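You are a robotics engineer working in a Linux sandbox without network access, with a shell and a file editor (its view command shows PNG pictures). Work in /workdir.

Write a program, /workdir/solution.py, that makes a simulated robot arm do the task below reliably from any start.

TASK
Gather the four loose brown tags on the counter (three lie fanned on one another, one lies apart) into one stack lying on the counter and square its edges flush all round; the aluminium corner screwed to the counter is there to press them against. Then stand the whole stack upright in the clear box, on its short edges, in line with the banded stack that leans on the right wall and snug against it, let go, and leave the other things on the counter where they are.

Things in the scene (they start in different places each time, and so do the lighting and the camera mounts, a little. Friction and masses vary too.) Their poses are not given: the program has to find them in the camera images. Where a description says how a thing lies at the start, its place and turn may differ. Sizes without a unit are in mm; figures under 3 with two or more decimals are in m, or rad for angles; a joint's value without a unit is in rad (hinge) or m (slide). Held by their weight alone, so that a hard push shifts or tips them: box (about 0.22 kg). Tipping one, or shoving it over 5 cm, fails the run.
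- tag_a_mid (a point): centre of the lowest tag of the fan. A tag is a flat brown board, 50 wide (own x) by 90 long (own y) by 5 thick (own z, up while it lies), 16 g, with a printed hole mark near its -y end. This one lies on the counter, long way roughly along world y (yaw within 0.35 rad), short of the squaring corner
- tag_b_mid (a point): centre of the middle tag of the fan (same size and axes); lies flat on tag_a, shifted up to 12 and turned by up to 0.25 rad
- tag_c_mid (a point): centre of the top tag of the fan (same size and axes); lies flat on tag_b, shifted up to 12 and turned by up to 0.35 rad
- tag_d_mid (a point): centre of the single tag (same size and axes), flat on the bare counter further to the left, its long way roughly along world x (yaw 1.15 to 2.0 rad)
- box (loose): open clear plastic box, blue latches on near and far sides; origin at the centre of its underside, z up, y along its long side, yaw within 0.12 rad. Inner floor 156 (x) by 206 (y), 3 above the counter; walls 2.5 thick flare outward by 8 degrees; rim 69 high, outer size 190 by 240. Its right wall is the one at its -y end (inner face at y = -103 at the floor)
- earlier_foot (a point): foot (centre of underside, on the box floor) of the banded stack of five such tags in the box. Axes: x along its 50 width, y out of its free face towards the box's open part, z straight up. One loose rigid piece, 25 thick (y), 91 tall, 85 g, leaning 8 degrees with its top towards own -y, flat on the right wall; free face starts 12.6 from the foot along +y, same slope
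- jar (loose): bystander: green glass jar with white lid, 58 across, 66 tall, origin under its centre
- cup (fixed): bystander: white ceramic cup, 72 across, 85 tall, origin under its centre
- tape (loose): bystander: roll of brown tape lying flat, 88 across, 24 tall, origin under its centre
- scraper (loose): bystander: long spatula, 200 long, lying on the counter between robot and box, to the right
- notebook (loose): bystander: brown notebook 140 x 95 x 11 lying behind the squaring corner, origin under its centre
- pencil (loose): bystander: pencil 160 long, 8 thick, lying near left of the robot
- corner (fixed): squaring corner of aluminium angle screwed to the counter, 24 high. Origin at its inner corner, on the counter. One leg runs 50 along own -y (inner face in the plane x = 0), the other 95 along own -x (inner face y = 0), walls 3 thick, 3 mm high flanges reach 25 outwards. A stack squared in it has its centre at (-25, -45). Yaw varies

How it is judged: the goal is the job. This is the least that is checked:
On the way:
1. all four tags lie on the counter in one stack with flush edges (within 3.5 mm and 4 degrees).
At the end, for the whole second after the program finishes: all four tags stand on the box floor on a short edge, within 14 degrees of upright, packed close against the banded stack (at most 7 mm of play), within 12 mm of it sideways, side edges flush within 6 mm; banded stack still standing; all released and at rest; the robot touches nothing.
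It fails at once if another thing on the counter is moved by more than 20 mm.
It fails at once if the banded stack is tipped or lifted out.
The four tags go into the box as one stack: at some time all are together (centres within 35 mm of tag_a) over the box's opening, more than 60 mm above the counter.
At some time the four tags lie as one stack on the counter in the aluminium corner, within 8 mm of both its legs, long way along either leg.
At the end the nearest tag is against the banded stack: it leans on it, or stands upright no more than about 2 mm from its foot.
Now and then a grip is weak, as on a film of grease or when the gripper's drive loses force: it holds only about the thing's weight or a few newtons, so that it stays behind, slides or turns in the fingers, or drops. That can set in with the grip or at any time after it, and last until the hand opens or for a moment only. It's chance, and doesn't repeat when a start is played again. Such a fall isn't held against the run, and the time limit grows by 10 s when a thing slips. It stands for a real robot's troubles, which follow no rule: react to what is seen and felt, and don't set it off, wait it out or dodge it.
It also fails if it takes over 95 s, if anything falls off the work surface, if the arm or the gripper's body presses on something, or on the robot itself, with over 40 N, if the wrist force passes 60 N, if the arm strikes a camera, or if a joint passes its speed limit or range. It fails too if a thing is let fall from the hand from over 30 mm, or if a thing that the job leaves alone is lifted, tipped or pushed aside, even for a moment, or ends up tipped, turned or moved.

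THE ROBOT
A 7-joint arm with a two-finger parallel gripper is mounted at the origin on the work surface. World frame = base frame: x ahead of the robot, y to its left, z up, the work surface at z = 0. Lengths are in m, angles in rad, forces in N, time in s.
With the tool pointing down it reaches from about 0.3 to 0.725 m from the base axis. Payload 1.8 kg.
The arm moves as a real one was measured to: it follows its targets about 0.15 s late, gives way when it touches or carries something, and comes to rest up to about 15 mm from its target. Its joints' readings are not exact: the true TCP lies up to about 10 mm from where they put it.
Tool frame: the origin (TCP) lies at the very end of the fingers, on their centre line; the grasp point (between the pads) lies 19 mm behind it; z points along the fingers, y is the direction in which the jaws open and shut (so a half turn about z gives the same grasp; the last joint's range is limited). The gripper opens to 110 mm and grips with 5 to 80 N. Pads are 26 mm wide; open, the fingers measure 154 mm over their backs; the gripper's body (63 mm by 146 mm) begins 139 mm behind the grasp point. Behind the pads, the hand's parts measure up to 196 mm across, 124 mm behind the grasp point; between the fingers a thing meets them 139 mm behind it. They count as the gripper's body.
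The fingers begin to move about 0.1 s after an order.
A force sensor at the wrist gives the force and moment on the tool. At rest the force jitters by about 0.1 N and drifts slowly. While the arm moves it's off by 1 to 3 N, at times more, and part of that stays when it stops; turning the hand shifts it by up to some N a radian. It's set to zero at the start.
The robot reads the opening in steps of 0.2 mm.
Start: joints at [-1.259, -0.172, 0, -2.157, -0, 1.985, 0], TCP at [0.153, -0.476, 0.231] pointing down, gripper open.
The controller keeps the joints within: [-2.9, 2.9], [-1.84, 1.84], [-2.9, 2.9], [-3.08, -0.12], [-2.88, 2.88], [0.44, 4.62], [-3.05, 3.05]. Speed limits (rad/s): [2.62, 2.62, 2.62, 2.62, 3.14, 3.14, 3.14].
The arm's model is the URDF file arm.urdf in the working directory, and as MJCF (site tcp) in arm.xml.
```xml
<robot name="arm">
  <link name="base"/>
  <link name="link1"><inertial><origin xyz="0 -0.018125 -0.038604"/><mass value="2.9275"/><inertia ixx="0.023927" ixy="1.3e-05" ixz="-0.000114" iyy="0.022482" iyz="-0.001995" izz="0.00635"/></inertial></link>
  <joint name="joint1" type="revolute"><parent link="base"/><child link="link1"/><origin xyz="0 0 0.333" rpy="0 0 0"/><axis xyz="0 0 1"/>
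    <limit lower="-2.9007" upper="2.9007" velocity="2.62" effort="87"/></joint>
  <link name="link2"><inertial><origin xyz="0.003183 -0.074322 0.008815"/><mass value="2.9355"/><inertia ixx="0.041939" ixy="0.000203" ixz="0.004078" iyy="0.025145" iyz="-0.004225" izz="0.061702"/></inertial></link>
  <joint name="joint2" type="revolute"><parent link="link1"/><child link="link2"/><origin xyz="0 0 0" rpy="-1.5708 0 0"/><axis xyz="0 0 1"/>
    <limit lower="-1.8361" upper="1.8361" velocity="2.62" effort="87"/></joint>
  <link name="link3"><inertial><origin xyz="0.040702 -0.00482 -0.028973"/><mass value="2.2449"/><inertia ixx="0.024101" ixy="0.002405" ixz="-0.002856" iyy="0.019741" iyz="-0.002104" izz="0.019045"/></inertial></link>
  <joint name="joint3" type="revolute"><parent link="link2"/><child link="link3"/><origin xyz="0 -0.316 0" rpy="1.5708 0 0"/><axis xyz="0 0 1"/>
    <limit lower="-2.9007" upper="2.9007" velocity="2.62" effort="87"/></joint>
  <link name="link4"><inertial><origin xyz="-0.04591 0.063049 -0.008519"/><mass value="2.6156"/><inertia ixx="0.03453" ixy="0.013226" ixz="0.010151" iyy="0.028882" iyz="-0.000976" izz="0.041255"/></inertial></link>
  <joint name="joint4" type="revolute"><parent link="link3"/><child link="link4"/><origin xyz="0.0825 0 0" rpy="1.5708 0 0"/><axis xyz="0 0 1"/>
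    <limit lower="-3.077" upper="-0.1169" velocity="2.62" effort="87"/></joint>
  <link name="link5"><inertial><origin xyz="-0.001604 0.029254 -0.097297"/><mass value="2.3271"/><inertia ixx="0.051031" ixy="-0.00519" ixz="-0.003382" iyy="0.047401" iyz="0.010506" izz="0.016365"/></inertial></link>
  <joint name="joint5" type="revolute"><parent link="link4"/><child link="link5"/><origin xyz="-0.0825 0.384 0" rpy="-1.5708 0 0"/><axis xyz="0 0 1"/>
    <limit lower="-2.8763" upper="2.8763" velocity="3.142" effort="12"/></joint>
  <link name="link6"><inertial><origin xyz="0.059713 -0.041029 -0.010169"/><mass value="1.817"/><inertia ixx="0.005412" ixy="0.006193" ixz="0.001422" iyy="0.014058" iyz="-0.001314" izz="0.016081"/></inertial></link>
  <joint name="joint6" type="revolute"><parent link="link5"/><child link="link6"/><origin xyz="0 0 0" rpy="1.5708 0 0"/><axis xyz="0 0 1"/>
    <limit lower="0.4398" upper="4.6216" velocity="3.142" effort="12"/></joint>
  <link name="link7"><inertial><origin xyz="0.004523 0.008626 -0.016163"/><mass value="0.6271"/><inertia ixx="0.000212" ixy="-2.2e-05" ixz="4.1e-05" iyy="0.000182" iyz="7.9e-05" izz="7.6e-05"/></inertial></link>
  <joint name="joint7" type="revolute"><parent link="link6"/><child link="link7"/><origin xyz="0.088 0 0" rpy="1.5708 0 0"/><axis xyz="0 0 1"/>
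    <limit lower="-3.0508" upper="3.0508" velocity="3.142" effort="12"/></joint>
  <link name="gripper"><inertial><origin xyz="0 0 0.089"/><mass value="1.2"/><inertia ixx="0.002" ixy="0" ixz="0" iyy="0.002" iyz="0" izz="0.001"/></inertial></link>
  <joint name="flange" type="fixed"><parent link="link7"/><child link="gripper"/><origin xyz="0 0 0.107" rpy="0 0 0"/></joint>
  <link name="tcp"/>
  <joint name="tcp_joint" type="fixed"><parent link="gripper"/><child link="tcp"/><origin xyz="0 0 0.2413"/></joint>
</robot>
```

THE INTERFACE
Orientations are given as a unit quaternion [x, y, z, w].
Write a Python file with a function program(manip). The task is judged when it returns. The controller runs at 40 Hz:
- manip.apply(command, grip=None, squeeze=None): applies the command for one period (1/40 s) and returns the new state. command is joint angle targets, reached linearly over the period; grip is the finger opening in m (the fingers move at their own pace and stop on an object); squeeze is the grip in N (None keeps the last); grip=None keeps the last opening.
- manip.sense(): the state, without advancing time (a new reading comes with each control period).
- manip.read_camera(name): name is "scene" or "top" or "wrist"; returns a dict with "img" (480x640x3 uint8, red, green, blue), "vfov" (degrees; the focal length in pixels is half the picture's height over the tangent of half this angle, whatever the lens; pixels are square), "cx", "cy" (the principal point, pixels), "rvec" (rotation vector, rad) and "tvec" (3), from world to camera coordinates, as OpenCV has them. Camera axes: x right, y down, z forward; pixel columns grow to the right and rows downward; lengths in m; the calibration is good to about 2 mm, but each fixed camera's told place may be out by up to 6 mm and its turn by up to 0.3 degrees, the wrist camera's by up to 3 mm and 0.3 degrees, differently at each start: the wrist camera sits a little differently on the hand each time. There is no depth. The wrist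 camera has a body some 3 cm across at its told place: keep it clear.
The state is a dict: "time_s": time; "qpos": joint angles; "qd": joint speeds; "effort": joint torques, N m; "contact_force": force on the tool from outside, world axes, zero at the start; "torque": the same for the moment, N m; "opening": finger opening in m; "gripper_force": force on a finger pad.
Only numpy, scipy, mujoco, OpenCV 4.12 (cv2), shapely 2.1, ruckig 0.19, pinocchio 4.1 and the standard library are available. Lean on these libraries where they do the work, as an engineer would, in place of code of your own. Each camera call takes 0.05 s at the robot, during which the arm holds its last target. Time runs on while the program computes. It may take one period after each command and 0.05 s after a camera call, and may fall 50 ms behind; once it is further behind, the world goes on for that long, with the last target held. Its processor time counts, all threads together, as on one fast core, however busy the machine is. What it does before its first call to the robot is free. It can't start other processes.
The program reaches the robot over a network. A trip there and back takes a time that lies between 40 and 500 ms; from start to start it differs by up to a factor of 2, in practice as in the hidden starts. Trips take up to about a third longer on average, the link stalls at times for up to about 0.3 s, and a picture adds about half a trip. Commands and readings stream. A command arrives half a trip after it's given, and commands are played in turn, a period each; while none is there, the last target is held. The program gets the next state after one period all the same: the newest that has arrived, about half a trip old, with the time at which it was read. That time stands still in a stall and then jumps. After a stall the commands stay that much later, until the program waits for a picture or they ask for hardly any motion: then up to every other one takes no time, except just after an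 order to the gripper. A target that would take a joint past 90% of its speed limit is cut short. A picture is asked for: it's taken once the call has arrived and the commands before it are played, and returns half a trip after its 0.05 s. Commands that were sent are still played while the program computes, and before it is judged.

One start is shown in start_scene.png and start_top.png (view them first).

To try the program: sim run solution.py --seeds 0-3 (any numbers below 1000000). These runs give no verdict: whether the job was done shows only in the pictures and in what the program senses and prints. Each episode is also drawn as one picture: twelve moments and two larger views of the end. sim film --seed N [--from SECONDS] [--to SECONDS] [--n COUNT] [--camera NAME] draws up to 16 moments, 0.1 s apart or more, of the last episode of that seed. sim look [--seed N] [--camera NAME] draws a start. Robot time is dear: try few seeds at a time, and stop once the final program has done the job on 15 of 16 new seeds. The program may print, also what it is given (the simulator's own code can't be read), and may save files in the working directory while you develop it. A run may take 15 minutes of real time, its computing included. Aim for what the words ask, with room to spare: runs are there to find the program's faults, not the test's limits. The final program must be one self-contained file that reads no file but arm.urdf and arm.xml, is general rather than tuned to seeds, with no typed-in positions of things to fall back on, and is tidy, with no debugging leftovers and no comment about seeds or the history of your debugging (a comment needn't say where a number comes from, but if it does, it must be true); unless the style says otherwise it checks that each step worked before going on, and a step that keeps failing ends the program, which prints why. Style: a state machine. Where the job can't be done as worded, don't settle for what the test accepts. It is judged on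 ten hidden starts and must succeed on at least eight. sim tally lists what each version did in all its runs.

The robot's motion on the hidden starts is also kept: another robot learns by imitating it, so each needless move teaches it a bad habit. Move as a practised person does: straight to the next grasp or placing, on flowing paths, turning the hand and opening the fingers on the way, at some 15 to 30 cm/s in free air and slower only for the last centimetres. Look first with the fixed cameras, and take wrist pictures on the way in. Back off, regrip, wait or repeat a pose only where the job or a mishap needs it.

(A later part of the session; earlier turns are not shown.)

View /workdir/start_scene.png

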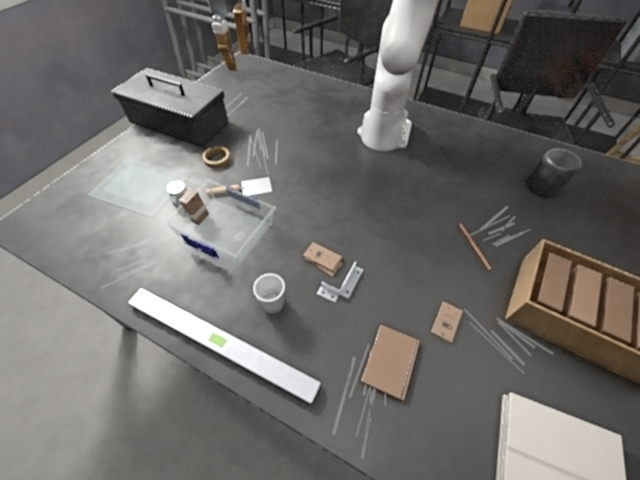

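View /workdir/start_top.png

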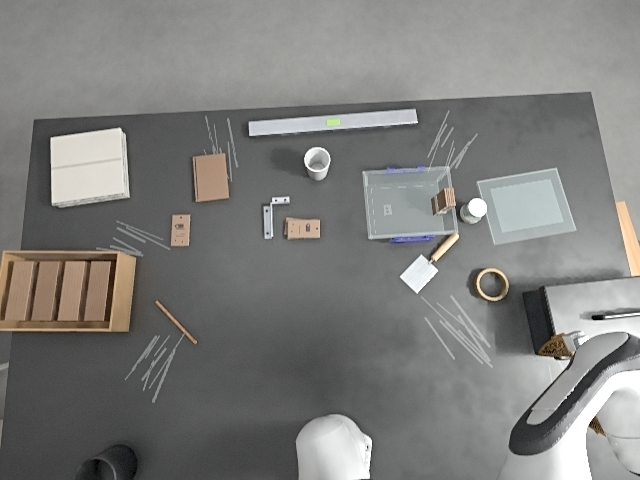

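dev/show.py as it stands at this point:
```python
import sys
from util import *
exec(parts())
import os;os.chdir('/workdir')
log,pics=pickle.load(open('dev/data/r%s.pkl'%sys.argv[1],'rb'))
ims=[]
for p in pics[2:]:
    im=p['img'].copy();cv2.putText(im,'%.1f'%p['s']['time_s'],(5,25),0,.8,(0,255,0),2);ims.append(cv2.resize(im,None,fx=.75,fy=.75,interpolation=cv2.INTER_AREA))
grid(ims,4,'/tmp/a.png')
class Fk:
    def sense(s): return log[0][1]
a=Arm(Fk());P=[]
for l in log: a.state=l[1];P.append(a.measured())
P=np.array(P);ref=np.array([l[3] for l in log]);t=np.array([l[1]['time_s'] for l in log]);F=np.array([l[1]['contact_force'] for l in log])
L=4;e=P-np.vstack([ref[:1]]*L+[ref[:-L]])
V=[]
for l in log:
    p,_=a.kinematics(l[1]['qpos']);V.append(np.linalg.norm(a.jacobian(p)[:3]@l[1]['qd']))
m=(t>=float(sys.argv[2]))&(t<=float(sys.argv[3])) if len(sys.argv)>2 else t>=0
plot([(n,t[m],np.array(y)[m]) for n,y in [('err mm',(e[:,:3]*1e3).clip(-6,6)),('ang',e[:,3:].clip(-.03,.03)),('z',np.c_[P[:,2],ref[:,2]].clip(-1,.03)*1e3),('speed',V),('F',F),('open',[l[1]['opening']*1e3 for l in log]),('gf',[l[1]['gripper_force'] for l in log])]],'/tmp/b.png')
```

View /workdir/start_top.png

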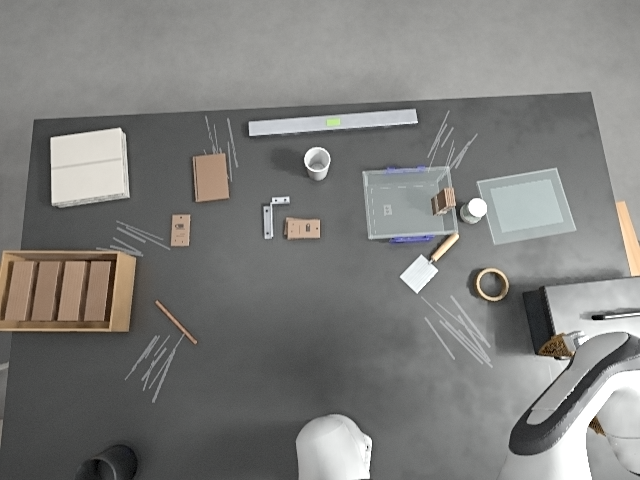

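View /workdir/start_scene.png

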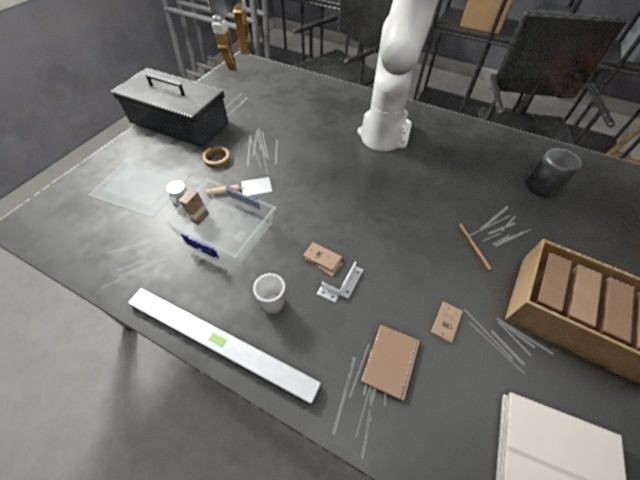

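```bash
cd /workdir; sed -n 290,322p dev/parts/4_task.py; cut -c1-200 dev/last.log
```

```bash
cd /workdir/dev; python show.py 12; python - <<'P'
import cv2
a=cv2.imread('/tmp/a.png');print(a.shape);cv2.imwrite('/tmp/a.png',a[:360*4])
P
```

View /tmp/a.png

```text
                return self.take if self.room_to_take(self.pile) else self.sidestep
        return self.retry("the stack is not square in the corner yet", self.gather, 6) if pressed else self.gather

    def gather(self):
        """Closes the jaws round the rear end of the pile."""
        arm = self.arm
        x, y, _ = to_local(self.pile, self.outline.outline).T
        left, right = x[y < 0].min(), x[y < 0].max()
        goal = at(self.pile, (left + right) / 2, y.min() + REAR_GRIP, 0)
        arm.opening = min(right - left + 0.014, 0.11)
        height = arm.pose[2]
        if height < goal[2] + 0.012 and (abs(to_local(arm.pose, goal[:3])[0]) > 0.005 or right - left > 0.064):
            height = goal[2] + 0.028
        spot = self.lower([self.rise(height), Leg(at_height(goal, height), 0.12, 0.2)], goal, 0.002)
        if spot is None:
            return self.retry("the fingers did not get down beside the pile", self.overlook)
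        self.corner[2] = self.pile[2] = spot[2]
        self.clamp(spot + SKIM * UP, 5, TAG_W - 0.0015)
        return self.press

    def press(self):
        """Slides the pile to the long leg, lets the pads stroke along it there, and slides it into the corner."""
        arm, corner = self.arm, self.corner
        forward = np.r_[turn(corner[3])[:, 1], 0, 0]

        def along(point):
            return to_local(corner, point[:3])[1]

        start, idle = to_local(corner, arm.pose[:3]), arm.force(2)
        touch = max(REAR_GRIP - self.outline.length, start[1])
        near = max(touch - 0.008, start[1])
        lanes = np.arange(max(PRESS_X, start[0]), -0.07, -0.003)
        x = next((x for x in lanes if self.clearance(at(corner, x, near, 0), TAG_W) > 0.004), lanes[0])
seed 11: ran (25.62 s, 0.12 s of it while the program computed)
  peaks (forces smoothed over 0.04 s; joint_speed as a share of its limit): {'wrist_N': 5.99, 'joint_speed': 0.49}
  printed:
      0.0 survey
      0.0 approach
      4.7    tag [ 0.0165 -0.0008  0.0009  0.0193 -0.    ] 0.9655172413793104 Grip(ahead=0, yaw=1.5707963267948966, span=0.09)
      4.7 pick
      6.0    hit 0.002110560363684026
      6.3 put
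      8.8    hit -0.00025832868851653756
      9.0 overlook
     10.9 inspect
     10.9    corner [-0.0049 -0.0007 -0.      0.0062  0.    ] 0.6823529411764706
     10.9 the tags do not lie in one pile; going on with 'seek'
     10.9 seek
     12.4    seen wrist [-0.0642 -0.0771] -0.16 0.067 0.107 True
     12.4    seen scene [-0.0745 -0.0777] -0.05 0.062 0.106 True
     12.4 overlook
     14.1 inspect
     14.1    corner [-0.0001  0.0002  0.0002  0.0136  0.    ] 0.7380952380952381
     14.1 the tags do not lie in one pile; going on with 'seek'
     14.1 seek
     15.7    seen wrist [-0.0651 -0.0765] -0.16 0.067 0.107 True
     15.7    seen scene [-0.0758 -0.0766] -0.08 0.061 0.106 True
     15.7 overlook
     17.5 inspect
     17.5    corner [-0.     -0.0003  0.     -0.013   0.    ] 0.7590361445783133
     17.5 the tags do not lie in one pile; going on with 'seek'
     17.5 seek
     19.0    seen wrist [-0.0641 -0.0768] -0.16 0.068 0.107 True
     19.0    seen scene [-0.074  -0.0776] -0.07 0.063 0.105 True
     19.0 overlook
     20.8 inspect
     20.8    corner [-0.0001 -0.0003 -0.0001 -0.0058  0.    ] 0.6904761904761905
     20.8 the tags do not lie in one pile; going on with 'seek'
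     20.8 seek
     22.4    seen wrist [-0.0632 -0.0768] -0.17 0.068 0.108 True
     22.4    seen scene [-0.0734 -0.0774] -0.07 0.063 0.106 True
     22.4 overlook
     24.1 inspect
     24.1    corner [ 0.      0.0004 -0.      0.0054  0.    ] 0.6904761904761905
     24.1 Stopped: the tags do not lie in one pile, 5 times
    SAVED dev/data/run_41632965.pkl
seed 12: ran (57.73 s, 0.17 s of it while the program computed)
  peaks (forces smoothed over 0.04 s; joint_speed as a share of its limit): {'wrist_N': 9.3, 'joint_speed': 0.56}
  printed:
      0.0 survey
      0.0 approach
      4.6    tag [ 0.0071 -0.0057  0.0018  0.0118 -0.    ] 1.0 Grip(ahead=0.01, yaw=0, span=0.05)
      4.6 pick
      6.0    hit 0.00011101229515056953
      6.3 put
      9.0    hit -0.0006663317978196637
      9.2 inspect
      9.2    corner [-0.0045  0.0015  0.0001  0.0239  0.    ] 0.9402985074626866
      9.2 the tags do not lie in one pile; going on with 'seek'
      9.2 seek
     11.0    seen wrist [-0.2084  0.0853] 0.42 0.036 0.162 False
     11.0    seen wrist [-0.0723 -0.0921] -0.09 0.062 0.1 True
     11.0    seen scene [-0.0757 -0.0827] -0.03 0.063 0.09 True
     11.0 scan
     13.0 a stray tag is not where it was seen; going on with 'seek'
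     13.0 seek
     14.0    seen top [-0.0811 -0.0838] -0.12 0.063 0.1 True
     14.0    seen scene [-0.0766 -0.0823] -0.07 0.063 0.09 True
     14.0 overlook
     16.9 inspect
     16.9    corner [ 0.0002 -0.0009 -0.     -0.0028  0.    ] 0.8674698795180723
     16.9    pile [-0.0753 -0.0871  0.    ] -0.006700614700463237 0.06314437815525081 0.10364006207754119
     16.9 gather
     18.4    hit -0.00073568479771571
     18.7 press
     19.6    carried 0.0489 13.696735275558183 [-0.376   0.0033 -0.1428] -0.047 -0.069
     20.4    pressed [-0.0507 -0.0738  0.0008] 0.049552 [-1.7083 -7.0449  1.1035]
     21.5 inspect
     21.5    corner [-0.0006 -0.0003 -0.0001  0.0035  0.    ] 0.9294117647058824
     21.5 the tags do not lie in one pile; going on with 'seek'
     21.5 seek
     23.4    seen wrist [-0.145   0.0924] 0.41 0.036 0.176 False
     23.4    seen wrist [0.0655 0.051 ] -0.39 0.034 0.187 False
     23.4    seen wrist [-0.0256 -0.0458] -0.09 0.054 0.097 True
     23.4    seen scene [-0.0365 -0.0458] -0.0 0.057 0.087 True
     23.4 scan
     25.1 a stray tag is not where it was seen; going on with 'seek'
     25.1 seek
     26.1    seen wrist [-0.0245 -0.0511] -0.09 0.055 0.095 True
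     26.1    seen top [-0.0327 -0.0394] -0.09 0.055 0.093 True
     26.1    seen scene [-0.0346 -0.0717] 1.48 0.036 0.057 False
     26.1 overlook
     28.8 inspect
     28.8    corner [ 0.0024 -0.0007  0.0003 -0.0048  0.    ] 0.8360655737704918
     28.8    pile [-0.0295 -0.0422  0.    ] -0.006534646434794469 0.05419598096100364 0.09916798279723944
     28.8    stack [ 0.0039  0.0008 -0.0007] -0.004328430529170146 0.7980769230769231 0.0005119606815837241
     28.8 take
     30.1    take [-0.0043 -0.0022 -0.0032] -0.008419058008284061 0.7692307692307693 0.9215686274509803
     30.1 the stack is not all four tags; going on with 'seek'
     30.1 seek
     32.5    seen wrist [-0.1523  0.0874] 0.42 0.037 0.166 False
     32.5    seen wrist [0.0639 0.0469] -0.4 0.037 0.198 False
     32.5    seen wrist [-0.0268 -0.0469] -0.1 0.054 0.097 True
     32.5    seen scene [-0.0377 -0.0474] -0.0 0.058 0.089 True
     32.5 scan
     34.4 a stray tag is not where it was seen; going on with 'seek'
     34.4 seek
     35.4    seen wrist [-0.0254 -0.0526] -0.1 0.054 0.096 True
     35.4    seen top [-0.0345 -0.0417] -0.12 0.057 0.094 True
     35.4 overlook
     38.0 inspect
     38.0    corner [-0.0001 -0.0001  0.0001  0.0004  0.    ] 0.8524590163934426
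     38.0    pile [-0.0275 -0.0434  0.    ] 0.017347051486102855 0.05716555812617691 0.10328923766973869
     38.0    stack [ 0.0012  0.0034 -0.0005] -0.028842023763770014 0.5192307692307693 0.002781771960941977
     38.0 the stack is not square in the corner yet; going on with 'gather'
     38.0 gather
     39.7    hit -0.00019964934902105477
     40.0 press
     40.2    carried 0.0489 13.6246562606852 [-3.1248 -1.0144  3.3862] -0.027362053424930016 -0.069
     40.8    pressed [-0.0296 -0.0738  0.0005] 0.049552 [-2.7576 -3.7874  1.5096]
     41.7 inspect
     41.7    corner [-0.0023  0.0006 -0.0001  0.0044  0.    ] 0.9166666666666666
     41.7 the tags do not lie in one pile; going on with 'seek'
     41.7 seek
     43.5    seen wrist [-0.1389  0.0662] 0.36 0.041 0.226 False
     43.5    seen wrist [0.0681 0.0493] -0.38 0.037 0.186 False
     43.5    seen wrist [-0.0245 -0.0456] -0.1 0.053 0.097 True
     43.5    seen scene [-0.0358 -0.0452] 0.04 0.06 0.087 True
     43.5 scan
     45.3 a stray tag is not where it was seen; going on with 'seek'
     45.3 seek
     46.3    seen wrist [-0.024  -0.0498] -0.08 0.056 0.093 True
     46.3    seen top [-0.0323 -0.0382] -0.15 0.056 0.093 True
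     46.3 overlook
     49.0 inspect
     49.0    corner [ 0.0025 -0.0006  0.0001 -0.0066  0.    ] 0.8319327731092437
     49.0    pile [-0.0303 -0.0417  0.    ] -0.009237961111729712 0.054314493530507324 0.09928643941445028
     49.0    stack [ 0.0047 -0.0002 -0.0009] -0.010242829370102041 0.7788461538461539 0.0005134619978849907
     49.0 gather
     50.6    hit 2.5389129759429557e-07
     50.9 press
     51.1    carried 0.049715 5.22004016675055 [ 0.2172 -0.655   1.5757] -0.030646187113223675 -0.069
     51.6    pressed [-0.0308 -0.0738  0.0006] 0.049552 [-0.5986 -2.8236  0.2848]
     52.4 inspect
     52.4    corner [-0.0025  0.0005 -0.0001  0.0063  0.    ] 0.9404761904761905
     52.4 the tags do not lie in one pile; going on with 'seek'
     52.4 seek
     54.4    seen wrist [-0.1428  0.0913] 0.41 0.036 0.176 False
     54.4    seen wrist [0.0671 0.049 ] -0.39 0.034 0.185 False
     54.4    seen wrist [-0.0255 -0.0455] -0.1 0.053 0.097 True
     54.4    seen scene [-0.0364 -0.0452] 0.03 0.058 0.087 True
     54.4 scan
     56.1 Stopped: a stray tag is not where it was seen, 5 times
    SAVED dev/data/run_43357979.pkl
seed 13: ran (54.86 s, 0.55 s of it while the program computed)
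  peaks (forces smoothed over 0.04 s; joint_speed as a share of its limit): {'wrist_N': 21.88, 'joint_speed': 0.46}
  printed:
      0.0 survey
      0.0 approach
      4.2    tag [ 0.0032 -0.0054  0.0011  0.0111 -0.    ] 1.0 Grip(ahead=0.01, yaw=0, span=0.05)
      4.2 pick
      5.4    hit 0.0002487251894521482
      5.7 put
      7.9    hit 0.00034914132148661237
      8.1 inspect
      8.1    corner [-0.0045 -0.0003 -0.      0.0176  0.    ] 0.9433962264150944
      8.1 the tags do not lie in one pile; going on with 'seek'
      8.1 seek
      9.9    seen wrist [-0.0649 -0.098 ] 0.21 0.061 0.1 True
      9.9    seen scene [-0.0728 -0.0906] 0.17 0.055 0.1 True
      9.9    seen scene [-0.238  -0.6366] -0.67 0.083 0.1 False
      9.9 scan
     13.1    top tag [ 0.3884 -0.4022  0.0013  1.1     0.    ] [(Grip(ahead=0, yaw=1.5707963267948966, span=0.09), 0), (Grip(ahead=0.01, yaw=0, span=0.05), 2), (Grip(ahead=-0.025, yaw=0, span=0.05), 2
     13.1 pick
     16.6    hit -0.006789533686472234
     17.0 put
     21.9    hit 0.005619214084226706
     22.1 seek
     23.6    seen wrist [-0.0701 -0.1022] 0.03 0.1 0.107 False
     23.6    seen scene [-0.088  -0.0954] -1.0 0.104 0.111 False
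     23.6 scan
     24.9    top tag [0.5572 0.1173 0.0013 0.25   0.    ] [(Grip(ahead=0, yaw=1.5707963267948966, span=0.09), 1), (Grip(ahead=0.01, yaw=0, span=0.05), 2), (Grip(ahead=-0.025, yaw=0, span=0.05), 2), (G
     24.9 pick
     26.2    hit 0.0333303722771453
     26.4 the fingers did not get down beside the tag; going on with 'seek'
     26.4 seek
     27.8    seen wrist [-0.0698 -0.1023] 0.08 0.1 0.105 False
     27.8    seen scene [-0.0883 -0.0958] -1.03 0.104 0.11 False
     27.8 scan
     29.0    top tag [0.5588 0.1186 0.0013 0.2    0.    ] [(Grip(ahead=0, yaw=1.5707963267948966, span=0.09), 1), (Grip(ahead=0.01, yaw=0, span=0.05), 2), (Grip(ahead=-0.025, yaw=0, span=0.05), 2), (G
     29.0 pick
     31.1    hit 0.0019415875856326967
     31.5 put
     35.9    hit -0.015530385351632047
     36.1 seek
     37.7    seen wrist [-0.2185 -0.0939] -0.3 0.097 0.1 False
     37.7    seen wrist [-0.0822 -0.1002] 0.08 0.035 0.103 True
     37.7    seen scene [-0.0758 -0.0925] 0.16 0.066 0.101 True
     37.7    seen scene [-0.2391 -0.0909] -1.34 0.097 0.111 False
     37.7 scan
     38.8    top tag [0.4073 0.1339 0.0013 0.     0.    ] [(Grip(ahead=0, yaw=1.5707963267948966, span=0.09), 0), (Grip(ahead=0.01, yaw=0, span=0.05), 2), (Grip(ahead=-0.025, yaw=0, span=0.05), 2), (G
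     38.8 pick
     41.6    hit -0.007548244735051397
     41.9 put
     45.9    hit -0.00484172619057302
     46.1 seek
     47.7    seen wrist [-0.0748 -0.102 ] 0.5 0.106 0.114 False
     47.7    seen scene [-0.0981 -0.0952] -1.55 0.101 0.114 False
     47.7 scan
     48.9    top tag [0.5452 0.1267 0.0013 0.1    0.    ] [(Grip(ahead=0.01, yaw=0, span=0.05), 2), (Grip(ahead=0, yaw=1.5707963267948966, span=0.09), 2), (Grip(ahead=-0.025, yaw=0, span=0.05), 2), (G
     48.9 pick
     51.5    hit 0.03154689000142576
     51.7 the fingers did not get down beside the tag; going on with 'seek'
     51.7 seek
     53.1    seen wrist [-0.2123  0.0316] 0.54 0.033 0.222 False
     53.1    seen wrist [-0.0086  0.054 ] -0.22 0.032 0.211 False
     53.1    seen wrist [-0.0699 -0.0948] 0.32 0.099 0.112 False
     53.1    seen scene [-0.0788 -0.0877] 0.57 0.087 0.114 False
     53.1 Stopped: there is no free place for a new pile
    SAVED dev/data/run_7378878.pkl
seed 14: ran (26.82 s, 3.34 s of it while the program computed)
  peaks (forces smoothed over 0.04 s; joint_speed as a share of its limit): {'wrist_N': 6.66, 'joint_speed': 0.37}
  printed:
      0.0 survey
      0.0 approach
      4.2    tag [ 0.0108 -0.0055  0.001   0.0184 -0.    ] 1.0 Grip(ahead=0.01, yaw=0, span=0.05)
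      4.2 pick
      5.4    hit -0.00010949514485206224
      5.7 put
      8.3    hit 0.00013141693614598243
      8.6 inspect
      8.6    corner [-0.0049 -0.0028  0.      0.0002  0.    ] 0.9310344827586207
      8.6 the tags do not lie in one pile; going on with 'seek'
      8.6 seek
     10.4    seen scene [-0.0848 -0.077 ] 0.23 0.063 0.099 True
     10.4 overlook
     12.1 inspect
     12.1    corner [ 0.0003 -0.0011  0.0001 -0.0007  0.    ] 0.8831168831168831
     12.1 the tags do not lie in one pile; going on with 'seek'
     12.1 seek
     13.7    seen scene [-0.0853 -0.077 ] 0.2 0.064 0.101 True
     13.7 overlook
     15.4 inspect
     15.4    corner [-0.     -0.      0.      0.0013  0.    ] 0.8974358974358975
     15.4 the tags do not lie in one pile; going on with 'seek'
     15.4 seek
     16.9    seen scene [-0.0849 -0.0764] 0.17 0.063 0.099 True
     16.9 overlook
     18.6 inspect
     18.6    corner [ 0. -0.  0.  0.  0.] 0.8846153846153846
     18.6 the tags do not lie in one pile; going on with 'seek'
     18.6 seek
     20.2    seen scene [-0.0837 -0.0773] 0.15 0.063 0.1 True
     20.2 overlook
     25.3 inspect
     25.3    corner [-0.     -0.      0.     -0.0002  0.    ] 0.8846153846153846
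     25.3 Stopped: the tags do not lie in one pile, 5 times
    SAVED dev/data/run_87061391.pkl
seed 11 drawn, picture: /workdir/pics/film_45_11.png
seed 12 drawn, picture: /workdir/pics/film_45_12.png
seed 13 drawn, picture: /workdir/pics/film_45_13.png
seed 14 drawn, picture: /workdir/pics/film_45_14.png
4 run
```

```text
(3960, 1920, 3)
```

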